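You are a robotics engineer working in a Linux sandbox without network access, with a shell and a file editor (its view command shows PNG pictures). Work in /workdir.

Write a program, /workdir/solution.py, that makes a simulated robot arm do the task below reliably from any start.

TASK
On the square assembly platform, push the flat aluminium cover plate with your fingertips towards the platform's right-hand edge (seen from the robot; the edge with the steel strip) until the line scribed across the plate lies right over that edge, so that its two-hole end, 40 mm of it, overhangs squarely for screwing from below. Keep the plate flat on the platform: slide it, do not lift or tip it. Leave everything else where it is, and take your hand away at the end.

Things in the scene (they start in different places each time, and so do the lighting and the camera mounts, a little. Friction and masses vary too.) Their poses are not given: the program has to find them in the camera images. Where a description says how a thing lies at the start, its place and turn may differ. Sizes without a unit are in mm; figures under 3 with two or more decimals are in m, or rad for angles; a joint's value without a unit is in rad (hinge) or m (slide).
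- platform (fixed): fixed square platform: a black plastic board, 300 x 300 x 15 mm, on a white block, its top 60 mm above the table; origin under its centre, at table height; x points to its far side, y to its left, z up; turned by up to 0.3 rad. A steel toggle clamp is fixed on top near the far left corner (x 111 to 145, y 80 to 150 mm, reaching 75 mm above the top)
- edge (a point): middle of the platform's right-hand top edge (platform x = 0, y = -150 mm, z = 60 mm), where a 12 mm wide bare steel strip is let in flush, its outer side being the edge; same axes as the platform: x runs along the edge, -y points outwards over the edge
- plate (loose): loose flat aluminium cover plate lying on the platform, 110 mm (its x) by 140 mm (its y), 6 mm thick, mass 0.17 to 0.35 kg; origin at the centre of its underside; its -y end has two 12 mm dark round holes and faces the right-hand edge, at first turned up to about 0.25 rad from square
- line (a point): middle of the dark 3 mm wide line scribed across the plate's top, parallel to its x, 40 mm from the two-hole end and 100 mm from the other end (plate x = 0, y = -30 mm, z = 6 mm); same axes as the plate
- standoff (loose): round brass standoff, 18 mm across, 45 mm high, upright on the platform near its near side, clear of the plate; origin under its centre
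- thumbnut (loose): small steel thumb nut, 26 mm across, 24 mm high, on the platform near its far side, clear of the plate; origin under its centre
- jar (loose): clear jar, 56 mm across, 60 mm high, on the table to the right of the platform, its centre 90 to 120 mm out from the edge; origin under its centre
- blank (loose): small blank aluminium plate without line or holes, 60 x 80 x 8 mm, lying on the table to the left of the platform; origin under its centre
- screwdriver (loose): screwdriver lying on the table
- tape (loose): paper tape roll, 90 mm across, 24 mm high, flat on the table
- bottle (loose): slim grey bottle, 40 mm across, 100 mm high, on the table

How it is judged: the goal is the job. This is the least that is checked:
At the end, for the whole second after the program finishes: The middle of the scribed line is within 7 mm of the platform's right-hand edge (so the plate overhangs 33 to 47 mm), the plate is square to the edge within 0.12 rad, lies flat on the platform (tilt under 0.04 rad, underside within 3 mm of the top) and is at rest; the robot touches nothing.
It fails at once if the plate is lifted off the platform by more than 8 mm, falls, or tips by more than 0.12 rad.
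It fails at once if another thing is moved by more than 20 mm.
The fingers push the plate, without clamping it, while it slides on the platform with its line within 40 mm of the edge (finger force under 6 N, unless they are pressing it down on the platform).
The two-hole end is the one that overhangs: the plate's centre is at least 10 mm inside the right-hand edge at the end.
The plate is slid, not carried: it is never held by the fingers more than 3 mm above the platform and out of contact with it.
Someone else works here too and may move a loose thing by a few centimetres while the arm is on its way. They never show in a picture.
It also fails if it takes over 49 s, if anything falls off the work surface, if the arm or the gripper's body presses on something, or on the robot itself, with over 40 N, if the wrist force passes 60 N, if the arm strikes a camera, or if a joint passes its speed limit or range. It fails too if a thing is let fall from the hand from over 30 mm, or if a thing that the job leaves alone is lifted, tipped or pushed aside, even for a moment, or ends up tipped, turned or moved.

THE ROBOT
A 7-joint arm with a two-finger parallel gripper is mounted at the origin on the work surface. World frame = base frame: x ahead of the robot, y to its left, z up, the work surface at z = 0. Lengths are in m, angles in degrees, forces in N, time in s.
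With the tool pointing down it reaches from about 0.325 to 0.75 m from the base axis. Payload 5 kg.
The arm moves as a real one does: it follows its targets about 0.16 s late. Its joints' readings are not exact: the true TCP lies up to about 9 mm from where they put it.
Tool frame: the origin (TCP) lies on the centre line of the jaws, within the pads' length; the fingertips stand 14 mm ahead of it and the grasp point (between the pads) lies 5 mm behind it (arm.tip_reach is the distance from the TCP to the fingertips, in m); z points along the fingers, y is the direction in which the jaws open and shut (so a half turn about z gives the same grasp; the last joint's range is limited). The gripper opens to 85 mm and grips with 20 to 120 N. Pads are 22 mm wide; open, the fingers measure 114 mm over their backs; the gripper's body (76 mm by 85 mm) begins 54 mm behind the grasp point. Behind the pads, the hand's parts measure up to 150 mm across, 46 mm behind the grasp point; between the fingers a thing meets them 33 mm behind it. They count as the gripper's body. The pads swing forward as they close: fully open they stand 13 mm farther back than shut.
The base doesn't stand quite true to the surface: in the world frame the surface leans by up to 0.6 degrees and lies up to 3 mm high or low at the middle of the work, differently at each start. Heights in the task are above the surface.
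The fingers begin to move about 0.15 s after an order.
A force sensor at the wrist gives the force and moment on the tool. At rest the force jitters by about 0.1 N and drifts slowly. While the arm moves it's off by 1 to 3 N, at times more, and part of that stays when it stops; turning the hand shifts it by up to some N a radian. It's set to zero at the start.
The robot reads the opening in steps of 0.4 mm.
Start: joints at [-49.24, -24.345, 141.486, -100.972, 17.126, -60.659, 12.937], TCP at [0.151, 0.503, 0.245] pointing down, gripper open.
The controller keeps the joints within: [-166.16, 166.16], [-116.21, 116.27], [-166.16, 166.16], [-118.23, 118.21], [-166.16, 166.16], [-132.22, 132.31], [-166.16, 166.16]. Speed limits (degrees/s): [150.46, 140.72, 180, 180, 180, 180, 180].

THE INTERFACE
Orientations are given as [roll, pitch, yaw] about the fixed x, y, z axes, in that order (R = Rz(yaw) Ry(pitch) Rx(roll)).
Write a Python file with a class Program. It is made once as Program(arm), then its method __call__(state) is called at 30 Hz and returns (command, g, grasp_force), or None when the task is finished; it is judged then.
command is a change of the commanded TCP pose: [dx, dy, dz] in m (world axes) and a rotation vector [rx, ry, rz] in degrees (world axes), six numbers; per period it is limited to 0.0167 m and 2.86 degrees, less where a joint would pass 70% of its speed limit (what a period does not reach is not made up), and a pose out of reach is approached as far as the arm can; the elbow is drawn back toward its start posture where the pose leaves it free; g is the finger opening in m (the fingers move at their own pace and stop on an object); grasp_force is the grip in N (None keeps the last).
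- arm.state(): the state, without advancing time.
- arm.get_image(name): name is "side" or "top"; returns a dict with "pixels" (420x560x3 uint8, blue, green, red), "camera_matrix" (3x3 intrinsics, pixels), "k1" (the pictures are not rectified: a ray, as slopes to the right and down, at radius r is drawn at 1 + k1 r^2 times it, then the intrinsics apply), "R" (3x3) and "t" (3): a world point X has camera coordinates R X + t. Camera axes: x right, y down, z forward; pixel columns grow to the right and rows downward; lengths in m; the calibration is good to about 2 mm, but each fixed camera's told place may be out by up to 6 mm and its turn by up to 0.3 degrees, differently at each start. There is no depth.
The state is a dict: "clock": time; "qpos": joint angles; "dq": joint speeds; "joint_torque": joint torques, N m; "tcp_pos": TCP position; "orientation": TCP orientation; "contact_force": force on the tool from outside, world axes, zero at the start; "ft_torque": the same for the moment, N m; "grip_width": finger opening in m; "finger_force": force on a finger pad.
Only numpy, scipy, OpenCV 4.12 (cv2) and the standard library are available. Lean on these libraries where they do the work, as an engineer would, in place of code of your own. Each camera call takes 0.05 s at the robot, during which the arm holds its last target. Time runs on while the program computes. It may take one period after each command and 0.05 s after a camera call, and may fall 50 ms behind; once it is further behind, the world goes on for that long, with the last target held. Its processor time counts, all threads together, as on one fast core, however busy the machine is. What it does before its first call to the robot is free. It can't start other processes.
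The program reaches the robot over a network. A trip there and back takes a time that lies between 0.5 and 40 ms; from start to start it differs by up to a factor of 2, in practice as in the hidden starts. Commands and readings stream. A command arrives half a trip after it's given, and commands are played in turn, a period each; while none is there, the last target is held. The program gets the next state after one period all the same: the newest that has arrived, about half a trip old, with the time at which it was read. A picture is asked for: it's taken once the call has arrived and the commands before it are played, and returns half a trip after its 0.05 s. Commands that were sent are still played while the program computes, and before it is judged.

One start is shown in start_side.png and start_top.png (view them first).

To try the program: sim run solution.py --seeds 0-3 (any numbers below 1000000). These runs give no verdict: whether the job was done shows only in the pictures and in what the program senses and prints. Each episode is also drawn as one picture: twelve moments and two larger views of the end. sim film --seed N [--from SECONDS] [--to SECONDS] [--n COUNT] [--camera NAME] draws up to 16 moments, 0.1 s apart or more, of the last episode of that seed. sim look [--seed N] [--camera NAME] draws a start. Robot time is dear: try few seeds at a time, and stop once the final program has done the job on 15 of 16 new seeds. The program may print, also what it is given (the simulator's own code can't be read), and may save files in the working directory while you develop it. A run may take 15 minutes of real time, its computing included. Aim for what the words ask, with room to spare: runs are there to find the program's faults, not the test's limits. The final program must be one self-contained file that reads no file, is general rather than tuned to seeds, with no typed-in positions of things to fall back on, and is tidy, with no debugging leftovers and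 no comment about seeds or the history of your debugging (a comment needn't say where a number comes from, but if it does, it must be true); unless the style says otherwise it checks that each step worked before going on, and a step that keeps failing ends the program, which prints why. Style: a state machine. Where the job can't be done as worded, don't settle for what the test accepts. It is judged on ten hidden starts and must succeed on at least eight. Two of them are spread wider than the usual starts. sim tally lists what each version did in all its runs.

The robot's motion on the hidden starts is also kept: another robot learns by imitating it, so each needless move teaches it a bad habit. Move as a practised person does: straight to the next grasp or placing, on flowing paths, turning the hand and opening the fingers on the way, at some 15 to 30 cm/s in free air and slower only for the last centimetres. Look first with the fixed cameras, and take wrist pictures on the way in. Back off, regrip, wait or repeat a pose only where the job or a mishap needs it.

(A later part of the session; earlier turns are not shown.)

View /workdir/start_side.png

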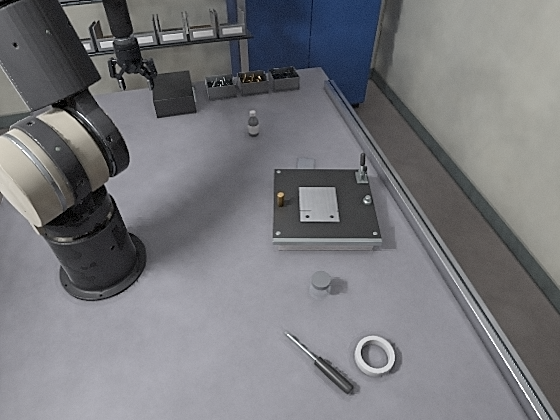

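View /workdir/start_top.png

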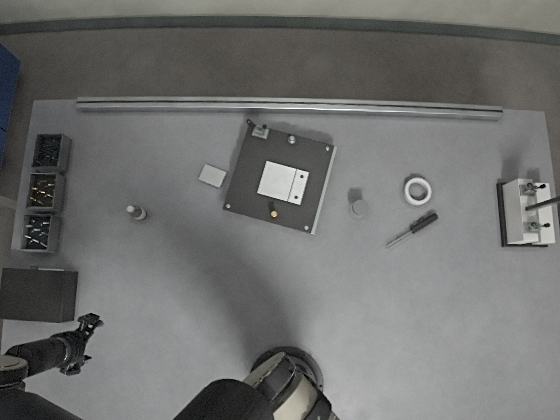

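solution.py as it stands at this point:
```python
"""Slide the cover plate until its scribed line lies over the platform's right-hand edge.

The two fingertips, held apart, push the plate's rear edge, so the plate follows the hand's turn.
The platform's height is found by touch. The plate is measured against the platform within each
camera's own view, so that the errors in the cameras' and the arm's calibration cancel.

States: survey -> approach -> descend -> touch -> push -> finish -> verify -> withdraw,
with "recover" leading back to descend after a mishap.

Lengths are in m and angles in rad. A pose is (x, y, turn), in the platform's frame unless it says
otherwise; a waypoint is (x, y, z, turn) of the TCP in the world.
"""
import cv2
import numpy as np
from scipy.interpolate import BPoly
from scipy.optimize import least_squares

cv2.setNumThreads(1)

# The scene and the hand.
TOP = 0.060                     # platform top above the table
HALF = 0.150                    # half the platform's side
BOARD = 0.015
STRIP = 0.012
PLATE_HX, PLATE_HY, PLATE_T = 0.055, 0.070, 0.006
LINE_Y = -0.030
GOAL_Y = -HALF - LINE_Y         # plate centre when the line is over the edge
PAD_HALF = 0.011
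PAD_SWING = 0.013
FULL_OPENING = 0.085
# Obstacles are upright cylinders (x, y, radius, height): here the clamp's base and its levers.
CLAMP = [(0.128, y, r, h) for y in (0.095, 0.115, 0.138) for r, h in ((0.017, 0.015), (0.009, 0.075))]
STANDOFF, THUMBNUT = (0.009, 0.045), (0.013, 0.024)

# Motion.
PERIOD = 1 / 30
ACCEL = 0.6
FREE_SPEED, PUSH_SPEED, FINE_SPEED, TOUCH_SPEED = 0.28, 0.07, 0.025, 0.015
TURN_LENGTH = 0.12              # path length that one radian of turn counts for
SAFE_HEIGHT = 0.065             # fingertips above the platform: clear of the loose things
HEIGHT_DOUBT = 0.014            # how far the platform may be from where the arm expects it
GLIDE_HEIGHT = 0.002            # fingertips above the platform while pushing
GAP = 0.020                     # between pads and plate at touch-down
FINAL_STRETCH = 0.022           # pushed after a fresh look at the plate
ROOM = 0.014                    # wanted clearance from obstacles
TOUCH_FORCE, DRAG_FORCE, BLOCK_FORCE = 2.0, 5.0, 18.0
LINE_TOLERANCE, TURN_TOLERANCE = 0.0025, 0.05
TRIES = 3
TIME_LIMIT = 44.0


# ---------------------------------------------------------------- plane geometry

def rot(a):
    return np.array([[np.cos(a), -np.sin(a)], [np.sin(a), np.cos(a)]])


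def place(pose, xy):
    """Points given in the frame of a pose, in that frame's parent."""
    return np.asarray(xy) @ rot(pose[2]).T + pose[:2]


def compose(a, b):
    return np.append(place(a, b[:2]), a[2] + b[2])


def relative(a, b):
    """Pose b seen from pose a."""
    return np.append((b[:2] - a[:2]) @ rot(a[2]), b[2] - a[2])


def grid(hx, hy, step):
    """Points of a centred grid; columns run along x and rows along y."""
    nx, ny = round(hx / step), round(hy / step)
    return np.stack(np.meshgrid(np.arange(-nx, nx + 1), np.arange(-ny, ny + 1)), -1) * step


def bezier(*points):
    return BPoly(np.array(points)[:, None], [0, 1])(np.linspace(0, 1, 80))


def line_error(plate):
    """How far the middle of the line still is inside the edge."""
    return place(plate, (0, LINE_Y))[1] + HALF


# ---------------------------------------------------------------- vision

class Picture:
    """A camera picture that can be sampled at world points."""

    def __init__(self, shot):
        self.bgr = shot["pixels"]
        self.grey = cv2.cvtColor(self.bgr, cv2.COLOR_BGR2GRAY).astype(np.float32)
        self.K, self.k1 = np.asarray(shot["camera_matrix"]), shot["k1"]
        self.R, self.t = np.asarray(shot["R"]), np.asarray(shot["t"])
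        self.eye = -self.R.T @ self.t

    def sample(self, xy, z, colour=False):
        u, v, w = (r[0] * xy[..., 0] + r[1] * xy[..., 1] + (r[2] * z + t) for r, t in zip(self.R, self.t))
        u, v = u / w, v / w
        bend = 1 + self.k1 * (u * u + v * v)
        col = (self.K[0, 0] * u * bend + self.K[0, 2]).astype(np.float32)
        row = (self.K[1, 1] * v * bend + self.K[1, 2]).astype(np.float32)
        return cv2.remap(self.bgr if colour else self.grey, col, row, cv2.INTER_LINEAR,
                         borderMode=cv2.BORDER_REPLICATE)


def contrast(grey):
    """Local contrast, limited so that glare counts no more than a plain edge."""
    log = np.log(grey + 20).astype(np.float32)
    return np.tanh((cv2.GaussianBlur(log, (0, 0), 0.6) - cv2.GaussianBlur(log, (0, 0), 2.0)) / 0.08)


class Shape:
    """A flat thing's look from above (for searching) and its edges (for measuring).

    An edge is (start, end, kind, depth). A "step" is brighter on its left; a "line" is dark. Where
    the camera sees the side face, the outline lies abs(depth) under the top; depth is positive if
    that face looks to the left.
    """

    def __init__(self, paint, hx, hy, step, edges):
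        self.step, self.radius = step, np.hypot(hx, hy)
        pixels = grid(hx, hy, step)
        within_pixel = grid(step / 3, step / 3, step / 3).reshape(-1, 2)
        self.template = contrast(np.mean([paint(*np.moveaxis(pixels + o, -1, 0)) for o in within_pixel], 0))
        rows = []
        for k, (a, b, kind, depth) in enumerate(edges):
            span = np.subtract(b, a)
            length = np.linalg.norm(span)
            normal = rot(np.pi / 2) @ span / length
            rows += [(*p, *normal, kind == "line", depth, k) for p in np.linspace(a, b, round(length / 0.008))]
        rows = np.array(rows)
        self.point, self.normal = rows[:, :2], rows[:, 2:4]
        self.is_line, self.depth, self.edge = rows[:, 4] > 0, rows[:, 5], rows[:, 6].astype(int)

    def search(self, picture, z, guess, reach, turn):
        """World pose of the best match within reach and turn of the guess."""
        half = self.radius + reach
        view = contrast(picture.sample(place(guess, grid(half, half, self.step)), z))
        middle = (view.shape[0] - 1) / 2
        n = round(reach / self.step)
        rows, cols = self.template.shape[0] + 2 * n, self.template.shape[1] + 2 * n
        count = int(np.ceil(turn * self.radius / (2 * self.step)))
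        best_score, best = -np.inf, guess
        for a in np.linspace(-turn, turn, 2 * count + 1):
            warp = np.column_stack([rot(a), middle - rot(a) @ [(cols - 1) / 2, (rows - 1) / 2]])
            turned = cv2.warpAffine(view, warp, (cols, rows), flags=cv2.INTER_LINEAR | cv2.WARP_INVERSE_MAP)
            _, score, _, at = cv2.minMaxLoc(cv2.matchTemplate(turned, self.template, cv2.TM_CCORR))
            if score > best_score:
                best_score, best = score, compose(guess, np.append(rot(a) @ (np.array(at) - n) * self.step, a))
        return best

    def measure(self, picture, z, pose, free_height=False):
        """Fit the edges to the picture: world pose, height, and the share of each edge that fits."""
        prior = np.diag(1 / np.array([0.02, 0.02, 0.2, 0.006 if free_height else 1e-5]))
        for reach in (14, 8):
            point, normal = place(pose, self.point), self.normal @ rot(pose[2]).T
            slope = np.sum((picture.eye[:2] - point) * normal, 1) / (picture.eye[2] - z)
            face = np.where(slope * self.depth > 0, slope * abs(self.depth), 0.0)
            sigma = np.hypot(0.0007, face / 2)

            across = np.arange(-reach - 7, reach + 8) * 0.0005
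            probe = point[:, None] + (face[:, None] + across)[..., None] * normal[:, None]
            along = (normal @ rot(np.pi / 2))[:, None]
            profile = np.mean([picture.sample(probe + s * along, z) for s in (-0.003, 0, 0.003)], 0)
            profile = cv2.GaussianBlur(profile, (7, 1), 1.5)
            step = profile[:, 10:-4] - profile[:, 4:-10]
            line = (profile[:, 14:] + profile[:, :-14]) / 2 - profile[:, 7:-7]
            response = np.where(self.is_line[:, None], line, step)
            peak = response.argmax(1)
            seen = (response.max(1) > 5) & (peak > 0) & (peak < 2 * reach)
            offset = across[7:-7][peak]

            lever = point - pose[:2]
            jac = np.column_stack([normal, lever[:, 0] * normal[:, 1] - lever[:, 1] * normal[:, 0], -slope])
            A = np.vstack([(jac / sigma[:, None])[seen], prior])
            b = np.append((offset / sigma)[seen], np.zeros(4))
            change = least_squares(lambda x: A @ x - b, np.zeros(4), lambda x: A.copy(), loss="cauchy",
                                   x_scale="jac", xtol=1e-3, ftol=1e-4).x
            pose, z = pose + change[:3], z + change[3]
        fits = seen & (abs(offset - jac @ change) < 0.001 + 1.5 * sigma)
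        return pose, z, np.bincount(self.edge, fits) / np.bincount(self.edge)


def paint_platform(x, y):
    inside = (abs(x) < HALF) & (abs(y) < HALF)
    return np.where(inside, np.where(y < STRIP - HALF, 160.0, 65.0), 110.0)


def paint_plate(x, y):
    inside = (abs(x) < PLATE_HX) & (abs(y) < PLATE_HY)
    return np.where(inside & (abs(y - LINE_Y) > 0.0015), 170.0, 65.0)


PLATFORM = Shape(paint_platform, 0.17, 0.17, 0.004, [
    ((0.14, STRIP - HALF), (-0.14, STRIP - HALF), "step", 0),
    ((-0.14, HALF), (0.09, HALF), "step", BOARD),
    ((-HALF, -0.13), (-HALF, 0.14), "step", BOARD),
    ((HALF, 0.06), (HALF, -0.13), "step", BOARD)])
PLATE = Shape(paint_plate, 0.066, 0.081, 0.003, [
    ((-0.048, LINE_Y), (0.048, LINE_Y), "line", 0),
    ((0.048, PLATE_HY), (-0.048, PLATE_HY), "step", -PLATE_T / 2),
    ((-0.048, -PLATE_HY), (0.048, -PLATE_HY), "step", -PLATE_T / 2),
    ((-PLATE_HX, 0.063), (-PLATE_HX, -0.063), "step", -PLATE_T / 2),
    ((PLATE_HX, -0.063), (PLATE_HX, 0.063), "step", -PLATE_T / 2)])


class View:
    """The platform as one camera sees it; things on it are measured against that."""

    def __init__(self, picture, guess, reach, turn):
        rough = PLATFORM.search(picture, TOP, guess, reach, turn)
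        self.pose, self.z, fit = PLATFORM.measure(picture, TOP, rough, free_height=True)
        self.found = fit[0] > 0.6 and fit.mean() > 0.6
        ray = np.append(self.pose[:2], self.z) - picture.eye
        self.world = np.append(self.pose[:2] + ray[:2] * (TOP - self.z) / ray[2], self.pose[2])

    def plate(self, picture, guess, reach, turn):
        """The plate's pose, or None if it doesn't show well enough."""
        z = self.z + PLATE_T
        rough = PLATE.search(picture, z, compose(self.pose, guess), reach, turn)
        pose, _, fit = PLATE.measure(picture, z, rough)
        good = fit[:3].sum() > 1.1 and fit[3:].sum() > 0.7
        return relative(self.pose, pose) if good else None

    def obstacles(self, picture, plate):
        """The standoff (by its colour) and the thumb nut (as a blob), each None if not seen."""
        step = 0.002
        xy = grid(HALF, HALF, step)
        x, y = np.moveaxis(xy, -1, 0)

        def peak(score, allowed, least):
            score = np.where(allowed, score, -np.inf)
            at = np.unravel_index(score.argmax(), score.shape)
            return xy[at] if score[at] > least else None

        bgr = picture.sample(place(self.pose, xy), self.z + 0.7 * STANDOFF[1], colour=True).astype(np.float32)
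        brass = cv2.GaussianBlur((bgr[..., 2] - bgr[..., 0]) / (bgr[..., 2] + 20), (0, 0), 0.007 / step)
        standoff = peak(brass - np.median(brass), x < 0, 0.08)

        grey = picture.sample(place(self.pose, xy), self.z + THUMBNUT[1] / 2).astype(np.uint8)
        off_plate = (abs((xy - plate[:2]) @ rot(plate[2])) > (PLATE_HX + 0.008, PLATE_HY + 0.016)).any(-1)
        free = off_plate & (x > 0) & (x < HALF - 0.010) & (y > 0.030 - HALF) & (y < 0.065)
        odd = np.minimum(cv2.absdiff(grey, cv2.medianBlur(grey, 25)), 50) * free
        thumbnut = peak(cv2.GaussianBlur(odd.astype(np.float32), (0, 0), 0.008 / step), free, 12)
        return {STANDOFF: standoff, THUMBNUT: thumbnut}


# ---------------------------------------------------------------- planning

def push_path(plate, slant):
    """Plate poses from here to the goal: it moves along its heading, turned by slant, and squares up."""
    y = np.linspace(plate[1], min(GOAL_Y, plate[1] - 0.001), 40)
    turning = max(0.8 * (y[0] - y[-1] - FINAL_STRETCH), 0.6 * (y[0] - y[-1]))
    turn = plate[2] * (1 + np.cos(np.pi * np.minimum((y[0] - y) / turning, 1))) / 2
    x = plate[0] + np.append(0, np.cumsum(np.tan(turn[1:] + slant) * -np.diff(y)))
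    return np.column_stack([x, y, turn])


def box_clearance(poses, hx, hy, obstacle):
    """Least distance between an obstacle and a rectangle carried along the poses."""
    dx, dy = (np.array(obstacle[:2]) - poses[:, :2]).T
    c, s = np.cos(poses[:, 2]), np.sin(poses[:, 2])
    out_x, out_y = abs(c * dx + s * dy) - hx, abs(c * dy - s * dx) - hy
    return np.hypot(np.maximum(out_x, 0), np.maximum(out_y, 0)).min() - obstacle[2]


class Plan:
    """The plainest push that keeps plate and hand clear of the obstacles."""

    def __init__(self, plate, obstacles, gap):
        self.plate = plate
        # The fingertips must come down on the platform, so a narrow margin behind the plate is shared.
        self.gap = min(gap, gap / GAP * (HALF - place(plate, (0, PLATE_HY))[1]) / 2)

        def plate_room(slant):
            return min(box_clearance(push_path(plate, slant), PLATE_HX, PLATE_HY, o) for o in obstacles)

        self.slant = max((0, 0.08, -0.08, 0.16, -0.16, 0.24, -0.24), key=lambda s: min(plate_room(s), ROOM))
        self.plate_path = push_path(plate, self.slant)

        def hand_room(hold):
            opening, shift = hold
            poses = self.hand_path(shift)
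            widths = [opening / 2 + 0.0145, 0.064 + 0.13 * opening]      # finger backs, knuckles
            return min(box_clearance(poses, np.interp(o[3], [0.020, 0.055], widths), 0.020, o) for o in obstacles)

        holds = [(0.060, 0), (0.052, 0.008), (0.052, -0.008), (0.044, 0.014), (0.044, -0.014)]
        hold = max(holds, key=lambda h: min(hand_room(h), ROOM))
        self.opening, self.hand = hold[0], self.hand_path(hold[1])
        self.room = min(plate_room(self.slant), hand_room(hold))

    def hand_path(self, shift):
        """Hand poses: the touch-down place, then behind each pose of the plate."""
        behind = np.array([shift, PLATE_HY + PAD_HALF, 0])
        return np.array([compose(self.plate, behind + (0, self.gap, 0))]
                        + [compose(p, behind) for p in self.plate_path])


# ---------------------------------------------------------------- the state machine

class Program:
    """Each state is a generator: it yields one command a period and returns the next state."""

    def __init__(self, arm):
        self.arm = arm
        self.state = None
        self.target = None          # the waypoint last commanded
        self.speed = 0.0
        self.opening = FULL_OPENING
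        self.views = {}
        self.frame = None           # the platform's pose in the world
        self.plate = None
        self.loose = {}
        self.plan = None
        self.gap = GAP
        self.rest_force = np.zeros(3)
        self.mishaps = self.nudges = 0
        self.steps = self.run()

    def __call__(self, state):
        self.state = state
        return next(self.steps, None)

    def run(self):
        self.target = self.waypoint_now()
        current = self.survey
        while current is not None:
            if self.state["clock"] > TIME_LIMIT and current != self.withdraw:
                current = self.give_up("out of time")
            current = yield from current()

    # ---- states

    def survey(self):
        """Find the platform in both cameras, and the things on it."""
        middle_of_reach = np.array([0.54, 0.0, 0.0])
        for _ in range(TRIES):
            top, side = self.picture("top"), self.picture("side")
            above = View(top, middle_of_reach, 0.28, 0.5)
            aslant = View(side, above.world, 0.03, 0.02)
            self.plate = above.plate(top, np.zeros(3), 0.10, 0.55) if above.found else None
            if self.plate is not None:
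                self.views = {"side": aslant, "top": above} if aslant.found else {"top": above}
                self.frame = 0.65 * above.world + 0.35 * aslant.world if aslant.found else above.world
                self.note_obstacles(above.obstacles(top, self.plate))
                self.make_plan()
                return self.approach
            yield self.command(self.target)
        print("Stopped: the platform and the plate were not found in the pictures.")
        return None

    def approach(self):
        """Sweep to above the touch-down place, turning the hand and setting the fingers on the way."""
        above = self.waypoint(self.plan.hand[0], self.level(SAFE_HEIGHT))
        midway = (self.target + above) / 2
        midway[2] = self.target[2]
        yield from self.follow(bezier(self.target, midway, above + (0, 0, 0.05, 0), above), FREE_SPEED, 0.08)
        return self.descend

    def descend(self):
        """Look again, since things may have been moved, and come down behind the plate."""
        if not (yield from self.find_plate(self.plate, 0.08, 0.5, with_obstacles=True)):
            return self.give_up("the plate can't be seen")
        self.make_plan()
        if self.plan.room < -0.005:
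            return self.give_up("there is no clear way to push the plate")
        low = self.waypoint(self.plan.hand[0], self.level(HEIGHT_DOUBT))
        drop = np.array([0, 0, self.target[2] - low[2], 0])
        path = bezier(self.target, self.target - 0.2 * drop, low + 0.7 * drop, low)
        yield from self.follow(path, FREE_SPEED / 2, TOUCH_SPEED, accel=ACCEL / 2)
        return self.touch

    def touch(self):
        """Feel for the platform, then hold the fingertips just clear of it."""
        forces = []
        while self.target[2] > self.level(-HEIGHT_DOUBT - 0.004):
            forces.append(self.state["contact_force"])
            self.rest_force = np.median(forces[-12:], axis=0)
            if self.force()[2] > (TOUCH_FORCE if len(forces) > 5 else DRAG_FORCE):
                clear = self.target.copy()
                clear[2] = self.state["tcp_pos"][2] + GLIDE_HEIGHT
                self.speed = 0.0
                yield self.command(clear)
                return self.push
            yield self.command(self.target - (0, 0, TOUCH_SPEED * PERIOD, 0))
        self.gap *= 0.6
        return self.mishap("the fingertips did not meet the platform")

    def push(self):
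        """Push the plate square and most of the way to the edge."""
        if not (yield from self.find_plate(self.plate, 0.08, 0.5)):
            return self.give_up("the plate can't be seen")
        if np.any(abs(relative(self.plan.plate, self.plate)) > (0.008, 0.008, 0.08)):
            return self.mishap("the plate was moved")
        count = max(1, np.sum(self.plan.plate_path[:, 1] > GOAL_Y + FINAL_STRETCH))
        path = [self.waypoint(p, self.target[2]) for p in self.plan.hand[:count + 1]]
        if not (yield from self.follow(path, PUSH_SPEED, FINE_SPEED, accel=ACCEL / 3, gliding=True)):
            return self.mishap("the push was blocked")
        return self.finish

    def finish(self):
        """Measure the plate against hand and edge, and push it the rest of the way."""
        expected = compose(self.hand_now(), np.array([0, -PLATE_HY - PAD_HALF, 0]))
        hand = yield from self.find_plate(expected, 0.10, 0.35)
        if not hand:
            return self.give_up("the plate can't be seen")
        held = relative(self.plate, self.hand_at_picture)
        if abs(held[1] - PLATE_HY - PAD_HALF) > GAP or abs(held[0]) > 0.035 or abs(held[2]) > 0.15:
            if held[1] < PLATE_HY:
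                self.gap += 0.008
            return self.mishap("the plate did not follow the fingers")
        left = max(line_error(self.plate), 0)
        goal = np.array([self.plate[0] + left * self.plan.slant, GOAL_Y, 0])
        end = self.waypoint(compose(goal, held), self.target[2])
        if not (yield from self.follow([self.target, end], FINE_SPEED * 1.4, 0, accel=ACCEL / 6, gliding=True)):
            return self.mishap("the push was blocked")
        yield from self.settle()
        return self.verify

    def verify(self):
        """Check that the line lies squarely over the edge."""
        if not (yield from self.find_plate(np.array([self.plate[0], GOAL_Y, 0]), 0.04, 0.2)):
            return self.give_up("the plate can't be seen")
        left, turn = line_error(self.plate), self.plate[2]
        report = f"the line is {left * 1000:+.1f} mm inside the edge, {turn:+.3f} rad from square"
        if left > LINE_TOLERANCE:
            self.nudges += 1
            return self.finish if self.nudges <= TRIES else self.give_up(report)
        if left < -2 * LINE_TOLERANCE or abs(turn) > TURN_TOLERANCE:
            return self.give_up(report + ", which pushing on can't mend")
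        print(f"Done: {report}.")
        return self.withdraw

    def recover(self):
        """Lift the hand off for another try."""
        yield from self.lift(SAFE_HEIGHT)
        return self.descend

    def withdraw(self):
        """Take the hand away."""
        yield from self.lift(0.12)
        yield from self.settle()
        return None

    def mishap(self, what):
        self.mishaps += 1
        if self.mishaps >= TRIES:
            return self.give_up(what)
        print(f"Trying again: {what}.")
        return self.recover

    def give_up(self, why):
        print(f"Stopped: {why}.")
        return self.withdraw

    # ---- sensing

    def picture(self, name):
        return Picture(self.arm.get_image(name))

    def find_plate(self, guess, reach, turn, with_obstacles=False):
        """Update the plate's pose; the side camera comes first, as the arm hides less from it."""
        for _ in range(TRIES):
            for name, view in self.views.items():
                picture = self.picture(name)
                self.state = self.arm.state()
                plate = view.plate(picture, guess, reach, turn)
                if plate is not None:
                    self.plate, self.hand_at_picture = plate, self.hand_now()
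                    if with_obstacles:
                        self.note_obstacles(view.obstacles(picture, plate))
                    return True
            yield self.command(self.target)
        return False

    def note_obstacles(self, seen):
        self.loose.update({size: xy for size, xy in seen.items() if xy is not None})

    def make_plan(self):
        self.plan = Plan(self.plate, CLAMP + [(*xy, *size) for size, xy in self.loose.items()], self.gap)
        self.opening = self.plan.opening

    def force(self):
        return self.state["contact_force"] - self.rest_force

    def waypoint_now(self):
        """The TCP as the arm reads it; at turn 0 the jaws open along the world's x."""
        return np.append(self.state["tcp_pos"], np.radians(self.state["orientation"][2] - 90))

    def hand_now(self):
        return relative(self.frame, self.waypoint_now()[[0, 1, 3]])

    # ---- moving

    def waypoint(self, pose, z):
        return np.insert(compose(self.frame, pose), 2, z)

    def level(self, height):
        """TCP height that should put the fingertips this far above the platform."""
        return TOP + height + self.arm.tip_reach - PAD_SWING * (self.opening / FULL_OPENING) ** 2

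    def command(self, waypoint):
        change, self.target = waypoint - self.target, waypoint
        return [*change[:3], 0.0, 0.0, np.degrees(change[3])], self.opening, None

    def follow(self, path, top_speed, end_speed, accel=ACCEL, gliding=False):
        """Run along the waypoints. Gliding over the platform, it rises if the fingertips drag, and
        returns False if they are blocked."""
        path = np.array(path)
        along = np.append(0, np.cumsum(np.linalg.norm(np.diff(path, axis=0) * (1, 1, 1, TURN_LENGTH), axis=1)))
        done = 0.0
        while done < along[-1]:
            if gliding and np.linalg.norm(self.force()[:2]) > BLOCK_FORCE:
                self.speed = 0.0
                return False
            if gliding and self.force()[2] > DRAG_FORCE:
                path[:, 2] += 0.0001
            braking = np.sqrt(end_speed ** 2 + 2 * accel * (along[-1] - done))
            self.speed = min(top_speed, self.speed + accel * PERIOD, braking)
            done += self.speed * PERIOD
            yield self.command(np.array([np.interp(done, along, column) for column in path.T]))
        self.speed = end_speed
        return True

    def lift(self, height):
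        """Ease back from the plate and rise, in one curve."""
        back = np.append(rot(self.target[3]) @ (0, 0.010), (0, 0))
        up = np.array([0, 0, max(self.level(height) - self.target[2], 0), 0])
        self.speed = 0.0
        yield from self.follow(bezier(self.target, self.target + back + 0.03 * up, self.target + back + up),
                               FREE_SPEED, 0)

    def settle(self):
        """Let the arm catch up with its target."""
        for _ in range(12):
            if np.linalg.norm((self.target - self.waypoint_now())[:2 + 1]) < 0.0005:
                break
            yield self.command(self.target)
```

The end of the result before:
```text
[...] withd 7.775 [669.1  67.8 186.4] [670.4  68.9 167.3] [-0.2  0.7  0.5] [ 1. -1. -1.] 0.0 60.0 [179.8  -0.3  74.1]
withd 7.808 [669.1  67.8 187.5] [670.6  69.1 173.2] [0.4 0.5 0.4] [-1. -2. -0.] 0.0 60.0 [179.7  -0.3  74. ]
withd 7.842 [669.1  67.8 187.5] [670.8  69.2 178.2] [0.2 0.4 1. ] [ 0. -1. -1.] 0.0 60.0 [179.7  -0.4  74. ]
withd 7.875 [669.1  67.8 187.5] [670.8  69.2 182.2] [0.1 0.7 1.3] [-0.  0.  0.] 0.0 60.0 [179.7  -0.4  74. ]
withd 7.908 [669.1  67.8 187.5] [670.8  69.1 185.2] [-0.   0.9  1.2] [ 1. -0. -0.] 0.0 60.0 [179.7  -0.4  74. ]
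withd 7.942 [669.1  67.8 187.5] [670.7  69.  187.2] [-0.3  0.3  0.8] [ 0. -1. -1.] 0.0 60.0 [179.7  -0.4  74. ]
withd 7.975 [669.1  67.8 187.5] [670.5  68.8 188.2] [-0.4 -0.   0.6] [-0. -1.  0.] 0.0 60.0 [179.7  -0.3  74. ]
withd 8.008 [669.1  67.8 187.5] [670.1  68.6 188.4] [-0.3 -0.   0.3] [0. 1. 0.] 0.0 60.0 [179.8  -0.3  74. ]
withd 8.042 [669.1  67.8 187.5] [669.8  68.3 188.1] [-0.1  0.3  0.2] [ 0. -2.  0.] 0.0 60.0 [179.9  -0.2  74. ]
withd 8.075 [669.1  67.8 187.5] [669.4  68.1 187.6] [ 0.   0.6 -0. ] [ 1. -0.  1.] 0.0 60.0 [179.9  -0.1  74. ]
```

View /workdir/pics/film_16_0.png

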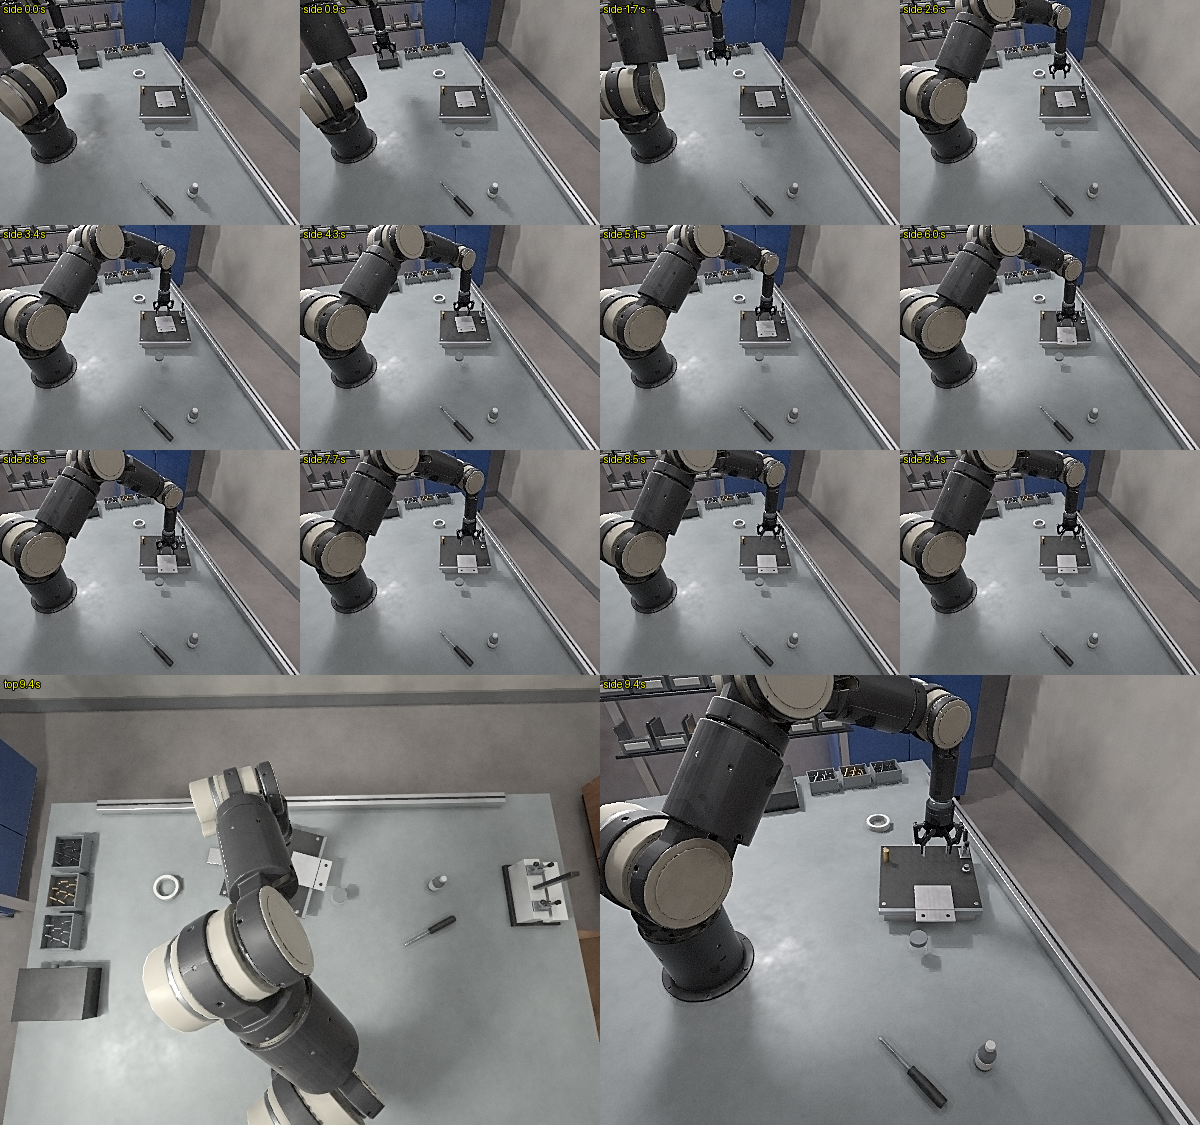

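```bash
cd /workdir; cat > idn.py <<'E'
import pickle,numpy as np,cv2
from scipy import signal,optimize
L=pickle.load(open('data/r_666_100.pkl','rb'))
t=np.array([s['clock'] for n,s,_ in L['tr']]);U=np.array([u for *_,u in L['tr']]);Y=np.array([s['tcp_pos'] for n,s,_ in L['tr']])
# command k is issued at about the next state's clock minus one period
ti=np.append(t[1:]-1/30,t[-1])
T=np.arange(0,t[-1],.004)
for ax in range(3):
    tt=np.ravel(np.c_[ti,ti+1/30-1e-6]);uu=np.ravel(np.c_[np.append(U[0,ax],U[:-1,ax]),U[:,ax]])
    m=(t<3.7)|(t>7.2)
    def f(p):
        d,w,z,a,tau=p
        u=np.interp(T-d,tt,uu)-uu[0]
        b_,a_=signal.bilinear([a/w**2,2*z/w,1],np.polymul([1/w**2,2*z/w,1],[tau,1]),250)
        return ((np.interp(t,T,signal.lfilter(b_,a_,u))+uu[0]-Y[:,ax])*1e3)[m]
    r=optimize.least_squares(f,[.08,9,.4,.3,.08]);print(r.x.round(3),np.std(r.fun))
print(L['ev'],t[:6])
ims=[]
for st,n,c,sh in L['pics'][2:]:
    ims.append(cv2.resize(np.clip(255*(sh['pixels'][110:260,250:370]/255.)**.6,0,255).astype('uint8'),None,fx=4,fy=4,interpolation=cv2.INTER_CUBIC))
cv2.imwrite('m.png',np.hstack(ims))
E
python3 idn.py
```

View /workdir/m.png

```text
[ 1.4000e-01  1.0641e+01 -0.0000e+00  1.0590e+00  4.0000e-03] 0.7142594717889694
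[0.141 9.36  0.213 0.38  0.   ] 1.3646495191822203
[-0.039  9.869  0.16  -0.434  0.206] 1.216001310145913
[('survey', 0.0), ('approach', 0.0), ('descend', 2.7333), ('touch', 3.3583), ('push', 3.8583), ('finish', 5.975), ('verify', 7.025), ('withdraw', 7.075)] [0.     0.1333 0.1667 0.2    0.2333 0.2667]
scipy/optimize/_lsq/trf.py:527: RuntimeWarning: overflow encountered in dot
  cost_new = 0.5 * np.dot(f_new, f_new)
/workdir/idn.py:15: RuntimeWarning: overflow encountered in multiply
  return ((np.interp(t,T,signal.lfilter(b_,a_,u))+uu[0]-Y[:,ax])*1e3)[m]
```

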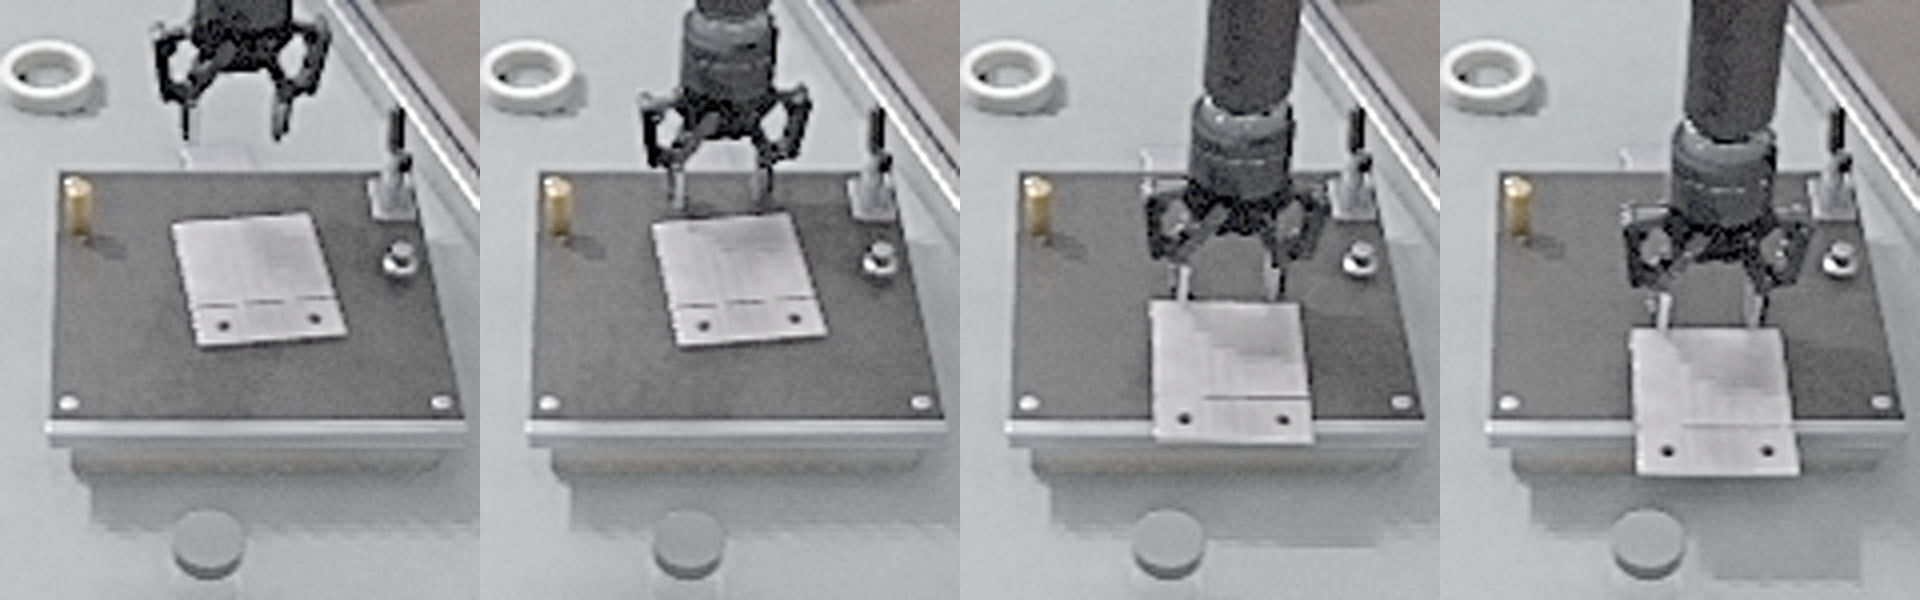

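```bash
cd /workdir; cat > ed.py <<'E'
import re
s=open('solution.py').read()
def rep(a,b):
    global s
    assert s.count(a)==1,a
    s=s.replace(a,b)
def between(a,b,new):
    global s
    i=s.index(a);j=s.index(b,i) if b else len(s)
    s=s[:i]+new+s[j:]
rep("from scipy.interpolate import BPoly\n","")
rep("from scipy.optimize import least_squares\n","from scipy.optimize import least_squares\nfrom scipy.signal import convolve\n")
between("def bezier","def line_error","")
between("ACCEL = 0.6","LINE_TOLERANCE",'''SMOOTHING = np.convolve(np.ones(20) / 20, np.ones(10) / 10)    # has a null at the arm's 1.5 Hz sway
SMOOTHING_LAG = (len(SMOOTHING) - 1) * PERIOD / 2
FREE_SPEED, DOWN_SPEED, PUSH_SPEED, FINE_SPEED = 0.28, 0.14, 0.08, 0.04
LOOK_SPEED = 0.012              # a picture halts the commands for a moment, so it is taken going slowly
TOUCH_SPEED = 0.005             # the arm is stiff: the force of a touch grows with its speed
TURN_LENGTH = 0.12              # path length that one radian of turn counts for
SAFE_HEIGHT = 0.080             # fingertips above the platform: clear of the loose things
LOOK_HEIGHT = 0.021             # fingertips above the platform: clear of the plate
HEIGHT_DOUBT = 0.011            # how far the platform may be from where the arm expects it
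GLIDE_HEIGHT = 0.0013           # fingertips above the platform while pushing
GAP = 0.020                     # between pads and plate at touch-down
FINAL_STRETCH = 0.018           # pushed after a fresh look at the plate
ROOM = 0.014                    # wanted clearance from obstacles
TOUCH_FORCE, DRAG_FORCE, BLOCK_FORCE = 2.0, 6.0, 12.0
''')
rep("        self.speed = 0.0\n        self.opening","        self.velocity = np.zeros(4)\n        self.opening")
between("    def approach","    def verify",'''    def approach(self):
        """Sweep to just above the touch-down place, turning the hand and setting the fingers on the way."""
        sink = np.array([0, 0, -LOOK_SPEED, 0])
        above, low = (self.waypoint(self.plan.hand[0], self.level(h)) for h in (SAFE_HEIGHT, LOOK_HEIGHT))
        if not (yield from self.follow([above, low - sink * SMOOTHING_LAG], [FREE_SPEED, DOWN_SPEED], sink)):
            return self.mishap("the hand met something on its way")
        return self.descend

    def descend(self):
        """Look again, since things may have been moved, and come down behind the plate."""
        if not (yield from self.find_plate(self.plate, 0.08, 0.5, with_obstacles=True)):
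            return self.give_up("the plate can't be seen")
        self.make_plan()
        if self.plan.room < -0.005:
            return self.give_up("there is no clear way to push the plate")
        sink = np.array([0, 0, -TOUCH_SPEED, 0])
        low = self.waypoint(self.plan.hand[0], self.level(HEIGHT_DOUBT))
        if not (yield from self.follow([low - sink * SMOOTHING_LAG], DOWN_SPEED, sink)):
            return self.mishap("the hand met something on its way down")
        return self.touch

    def touch(self):
        """Feel for the platform, then hold the fingertips just clear of it."""
        forces = [self.rest_force]
        while self.target[2] > self.level(-HEIGHT_DOUBT - 0.005):
            forces.append(self.state["contact_force"])
            self.rest_force = np.median(forces[-12:], axis=0)
            if self.force()[2] > TOUCH_FORCE:
                clear = self.target.copy()
                clear[2] = self.state["tcp_pos"][2] + GLIDE_HEIGHT
                self.velocity = np.zeros(4)
                yield self.command(clear)
                return self.push
            yield self.command(self.target - (0, 0, TOUCH_SPEED * PERIOD, 0))
        self.gap *= 0.6
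        return self.mishap("the fingertips did not meet the platform")

    def push(self):
        """Push the plate square and most of the way to the edge."""
        if not (yield from self.find_plate(self.plate, 0.08, 0.5)):
            return self.give_up("the plate can't be seen")
        if np.any(abs(relative(self.plan.plate, self.plate)) > (0.008, 0.008, 0.08)):
            return self.mishap("the plate was moved")
        count = np.sum(self.plan.plate_path[:, 1] > GOAL_Y + FINAL_STRETCH + LOOK_SPEED * SMOOTHING_LAG)
        path = [self.waypoint(p, self.target[2]) for p in self.plan.hand[:count + 1]]
        onward = np.append(rot(self.frame[2]) @ (0, -LOOK_SPEED), (0, 0))
        if not (yield from self.follow(path, PUSH_SPEED, onward, gliding=True)):
            return self.mishap("the push was blocked")
        return self.finish

    def finish(self):
        """Measure the plate against hand and edge, and push it the rest of the way."""
        expected = compose(self.hand_now(), np.array([0, -PLATE_HY - PAD_HALF, 0]))
        if not (yield from self.find_plate(expected, 0.10, 0.35)):
            return self.give_up("the plate can't be seen")
        held = relative(self.plate, self.hand_at_picture)
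        if abs(held[1] - PLATE_HY - PAD_HALF) > GAP or abs(held[0]) > 0.035 or abs(held[2]) > 0.15:
            if held[1] < PLATE_HY:
                self.gap += 0.008
            return self.mishap("the plate did not follow the fingers")
        goal = np.array([self.plate[0] + max(line_error(self.plate), 0) * self.plan.slant, GOAL_Y, 0])
        end = self.waypoint(compose(goal, held), self.target[2])
        if not (yield from self.follow([end], FINE_SPEED, gliding=True)):
            return self.mishap("the push was blocked")
        yield from self.settle()
        return self.verify

''')
rep('''        yield from self.lift(SAFE_HEIGHT)
        return self.descend''','''        yield from self.lift(LOOK_HEIGHT + PLATE_T)
        return self.descend''')
rep("self.arm.tip_reach - PAD_SWING * (self.opening / FULL_OPENING) ** 2","self.arm.tip_reach + PAD_SWING * (1 - (self.opening / FULL_OPENING) ** 2)")
between("    def follow",None,'''    def follow(self, path, speeds, onward=(0, 0, 0, 0), gliding=False, guarded=True):
        """Run along the waypoints with the corners and the changes of speed smoothed, passing into
        the onward velocity. Returns False if the hand is blocked. Gliding over the platform, it
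        rises where the fingertips drag."""
        path = np.vstack([self.target + self.velocity * SMOOTHING_LAG, path])
        lengths = np.linalg.norm(np.diff(path, axis=0) * (1, 1, 1, TURN_LENGTH), axis=1)
        times = np.append(0, np.cumsum(lengths / speeds))
        ticks = np.linspace(0, times[-1], int(times[-1] / PERIOD) + 2)
        steps = np.diff([np.interp(ticks, times, column) for column in path.T]).T
        before, after = (np.tile(v, (len(SMOOTHING) - 1, 1)) * PERIOD for v in (self.velocity, onward))
        self.velocity = np.zeros(4)
        for step in convolve(np.vstack([before, steps, after]), SMOOTHING[:, None], "valid"):
            force = self.force()
            if guarded and np.linalg.norm(force[:2] if gliding else force) > BLOCK_FORCE:
                return False
            if gliding and force[2] > DRAG_FORCE:
                step[2] += 0.0001
            yield self.command(self.target + step)
        self.velocity = np.array(onward, float)
        return True

    def lift(self, height):
        """Ease back from the plate and rise, in one curve."""
        self.velocity = np.zeros(4)
        back = self.target + np.append(rot(self.target[3]) @ (0, 0.008), (0.001, 0))
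        up = np.array([*back[:2], max(self.level(height), back[2]), back[3]])
        yield from self.follow([back, up], [FINE_SPEED, FREE_SPEED], guarded=False)

    def settle(self):
        """Let the arm catch up with its target."""
        for _ in range(8):
            if np.linalg.norm(self.target[:3] - self.state["tcp_pos"]) < 0.0005:
                break
            yield self.command(self.target)
''')
open('solution.py','w').write(s)
E
python3 ed.py; cat solution.py hook.txt > dbg.py
cat solution.py - > reach.py <<'E'

_B=Program
class Program(_B):
    def survey(s):
        for r in (.70,.76,.80,.84,.88):
            yield from s.follow([np.array([r*.93,r*.368,.2,0])],.25); yield from s.settle()
            print(r,s.target[:3].round(4),s.state['tcp_pos'].round(4),s.state['orientation'].round(1),s.state['qpos'].round(0))
E
sim run reach.py --seeds 1; sim run dbg.py --seeds 0-3
```

```text
seed 1: ran (10.33 s)
  peaks (forces smoothed over 0.04 s; joint_speed as a share of its limit): {'wrist_N': 2.42, 'joint_speed': 0.52}
  printed:
    0.7 [0.651  0.2576 0.2   ] [0.6509 0.2583 0.2014] [ 1.799e+02 -1.000e-01  9.000e+01] [-125.  -52.  155.  -58.   20.  -74.  -57.]
    0.76 [0.7068 0.2797 0.2   ] [0.707  0.2798 0.2015] [ 1.799e+02 -1.000e-01  9.000e+01] [-132.  -64.  156.  -31.   21.  -87.  -54.]
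    0.8 [0.744  0.2944 0.2   ] [0.734  0.2917 0.2019] [179.2  -0.3  90.1] [-138.  -76.  166.   -1.   14. -102.  -48.]
    0.84 [0.7812 0.3091 0.2   ] [0.7449 0.2946 0.191 ] [177.9  -0.7  90. ] [-138.  -77.  166.   -1.   13. -100.  -48.]
    0.88 [0.8184 0.3238 0.2   ] [0.7559 0.2989 0.1843] [176.4  -1.3  90.1] [-138.  -78.  166.   -1.   12.  -98.  -49.]
seed 1 drawn, picture: /workdir/pics/film_17_1.png
1 run
seed 0: ran (14.41 s)
  peaks (forces smoothed over 0.04 s; joint_speed as a share of its limit): {'wrist_N': 12.53, 'joint_speed': 0.28}
  printed:
     plan [ 8.1 10.4  6.6] [array([-132.,   68.]), array([122.,  24.])] slant 0 open 0.06 room 43 gap 20
     descend t=3.73 plate [ 9.  11.1  6.5] held [ -1.3 101.7   0.2] side
     plan [ 9.  11.1  6.5] [array([-130.,   70.]), array([118.,  16.])] slant 0 open 0.06 room 37 gap 20
     push t=7.38 plate [ 9.1 11.1  6.5] held [ 1.000e-01  1.011e+02 -0.000e+00] side
     finish t=9.96 plate [ 10.8 -99.8  -0.2] held [ 3.  83.5  0.2] side
     verify t=11.28 plate [  10.4 -118.9   -0.2] held [ 3.2 82.6  0.4] side
    Done: the line is +1.1 mm inside the edge, -0.004 rad from square.
     touch dz -0.9 rise 0.2 r_666_100
seed 1: ran (20.04 s)
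  peaks (forces smoothed over 0.04 s; joint_speed as a share of its limit): {'wrist_N': 16.82, 'joint_speed': 0.66}
  printed:
     plan [ -9.1 -22.3  -2.5] [array([-130.,  -76.]), array([126., -46.])] slant 0 open 0.06 room 49 gap 20
     descend t=3.52 plate [ -7.9 -21.6  -2.5] held [ -2.7 111.8  -0.6] side
     plan [ -7.9 -21.6  -2.5] [array([-128.,  -78.]), array([122., -48.])] slant 0 open 0.06 room 49 gap 20
     push t=8.83 plate [ -7.8 -21.6  -2.4] held [ -1.6 112.2  -0.6] side
     finish t=11.03 plate [ -9.4 -81.9  -1.1] held [-2.5 75.6  0.7] side
     verify t=12.78 plate [ -11.5 -109.9   -0.4] held [-2.5 76.3  0.5] side
     finish t=12.82 plate [ -11.6 -109.9   -0.3] held [-2.4 76.3  0.4] side
     verify t=14.14 plate [ -11.6 -110.1   -0.4] held [-4.3 77.6  0.2] side
     finish t=14.19 plate [ -11.5 -110.1   -0.5] held [-4.3 77.6  0.2] side
     verify t=15.51 plate [ -11.6 -110.    -0.4] held [-6.  78.9  0. ] side
     finish t=15.56 plate [ -11.6 -110.1   -0.4] held [-6.  78.9  0.1] side
     verify t=16.88 plate [ -11.5 -110.    -0.4] held [-7.9 80.2 -0.2] side
    Stopped: the line is +10.0 mm inside the edge, -0.007 rad from square.
     touch dz -7.4 rise 0.0 r_548_10
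seed 2: ran (15.41 s)
  peaks (forces smoothed over 0.04 s; joint_speed as a share of its limit): {'wrist_N': 14.05, 'joint_speed': 0.29}
  printed:
     plan [  1.2  -2.7 -12.9] [array([-134.,   24.]), array([124., -32.])] slant 0 open 0.06 room 21 gap 20
     descend t=3.55 plate [  1.7  -1.9 -12.6] held [ -0.2 101.2  -0.2] side
     plan [  1.7  -1.9 -12.6] [array([-130.,   18.]), array([124., -26.])] slant 0 open 0.06 room 21 gap 20
     push t=8.07 plate [  1.9  -1.  -13.1] held [ -0.9 100.3   0.5] side
     finish t=10.59 plate [ -7.  -97.5  -0.5] held [-0.6 78.9  0.5] side
     verify t=12.24 plate [-6.8e+00 -1.2e+02 -1.0e-01] held [-0.6 78.7  0.5] side
    Done: the line is +0.0 mm inside the edge, -0.001 rad from square.
     touch dz -5.2 rise 0.1 r_575_90
seed 3: ran (15.31 s)
  peaks (forces smoothed over 0.04 s; joint_speed as a share of its limit): {'wrist_N': 17.03, 'joint_speed': 0.32}
  printed:
     plan [-17.  -21.5  -9.6] [array([-130.,  -62.]), array([128., -30.])] slant 0 open 0.06 room 35 gap 20
     descend t=3.58 plate [-19.2 -20.4  -9.5] held [  2.6 101.4  -0. ] side
     plan [-19.2 -20.4  -9.5] [array([-130.,  -62.]), array([120., -40.])] slant 0 open 0.06 room 33 gap 20
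     push t=8.57 plate [-18.9 -20.5  -9.5] held [-1.000e-01  1.012e+02 -0.000e+00] side
     finish t=10.82 plate [ -26.5 -102.6   -1.1] held [ 0.6 85.5  1.2] side
     verify t=12.14 plate [-2.670e+01 -1.204e+02 -1.000e-01] held [ 0.6 85.9  1.2] side
    Done: the line is -0.4 mm inside the edge, -0.002 rad from square.
     touch dz -7.5 rise 0.2 r_595_39
seed 0 drawn, picture: /workdir/pics/film_21_0.png
seed 1 drawn, picture: /workdir/pics/film_21_1.png
seed 2 drawn, picture: /workdir/pics/film_21_2.png
seed 3 drawn, picture: /workdir/pics/film_21_3.png
4 run
```

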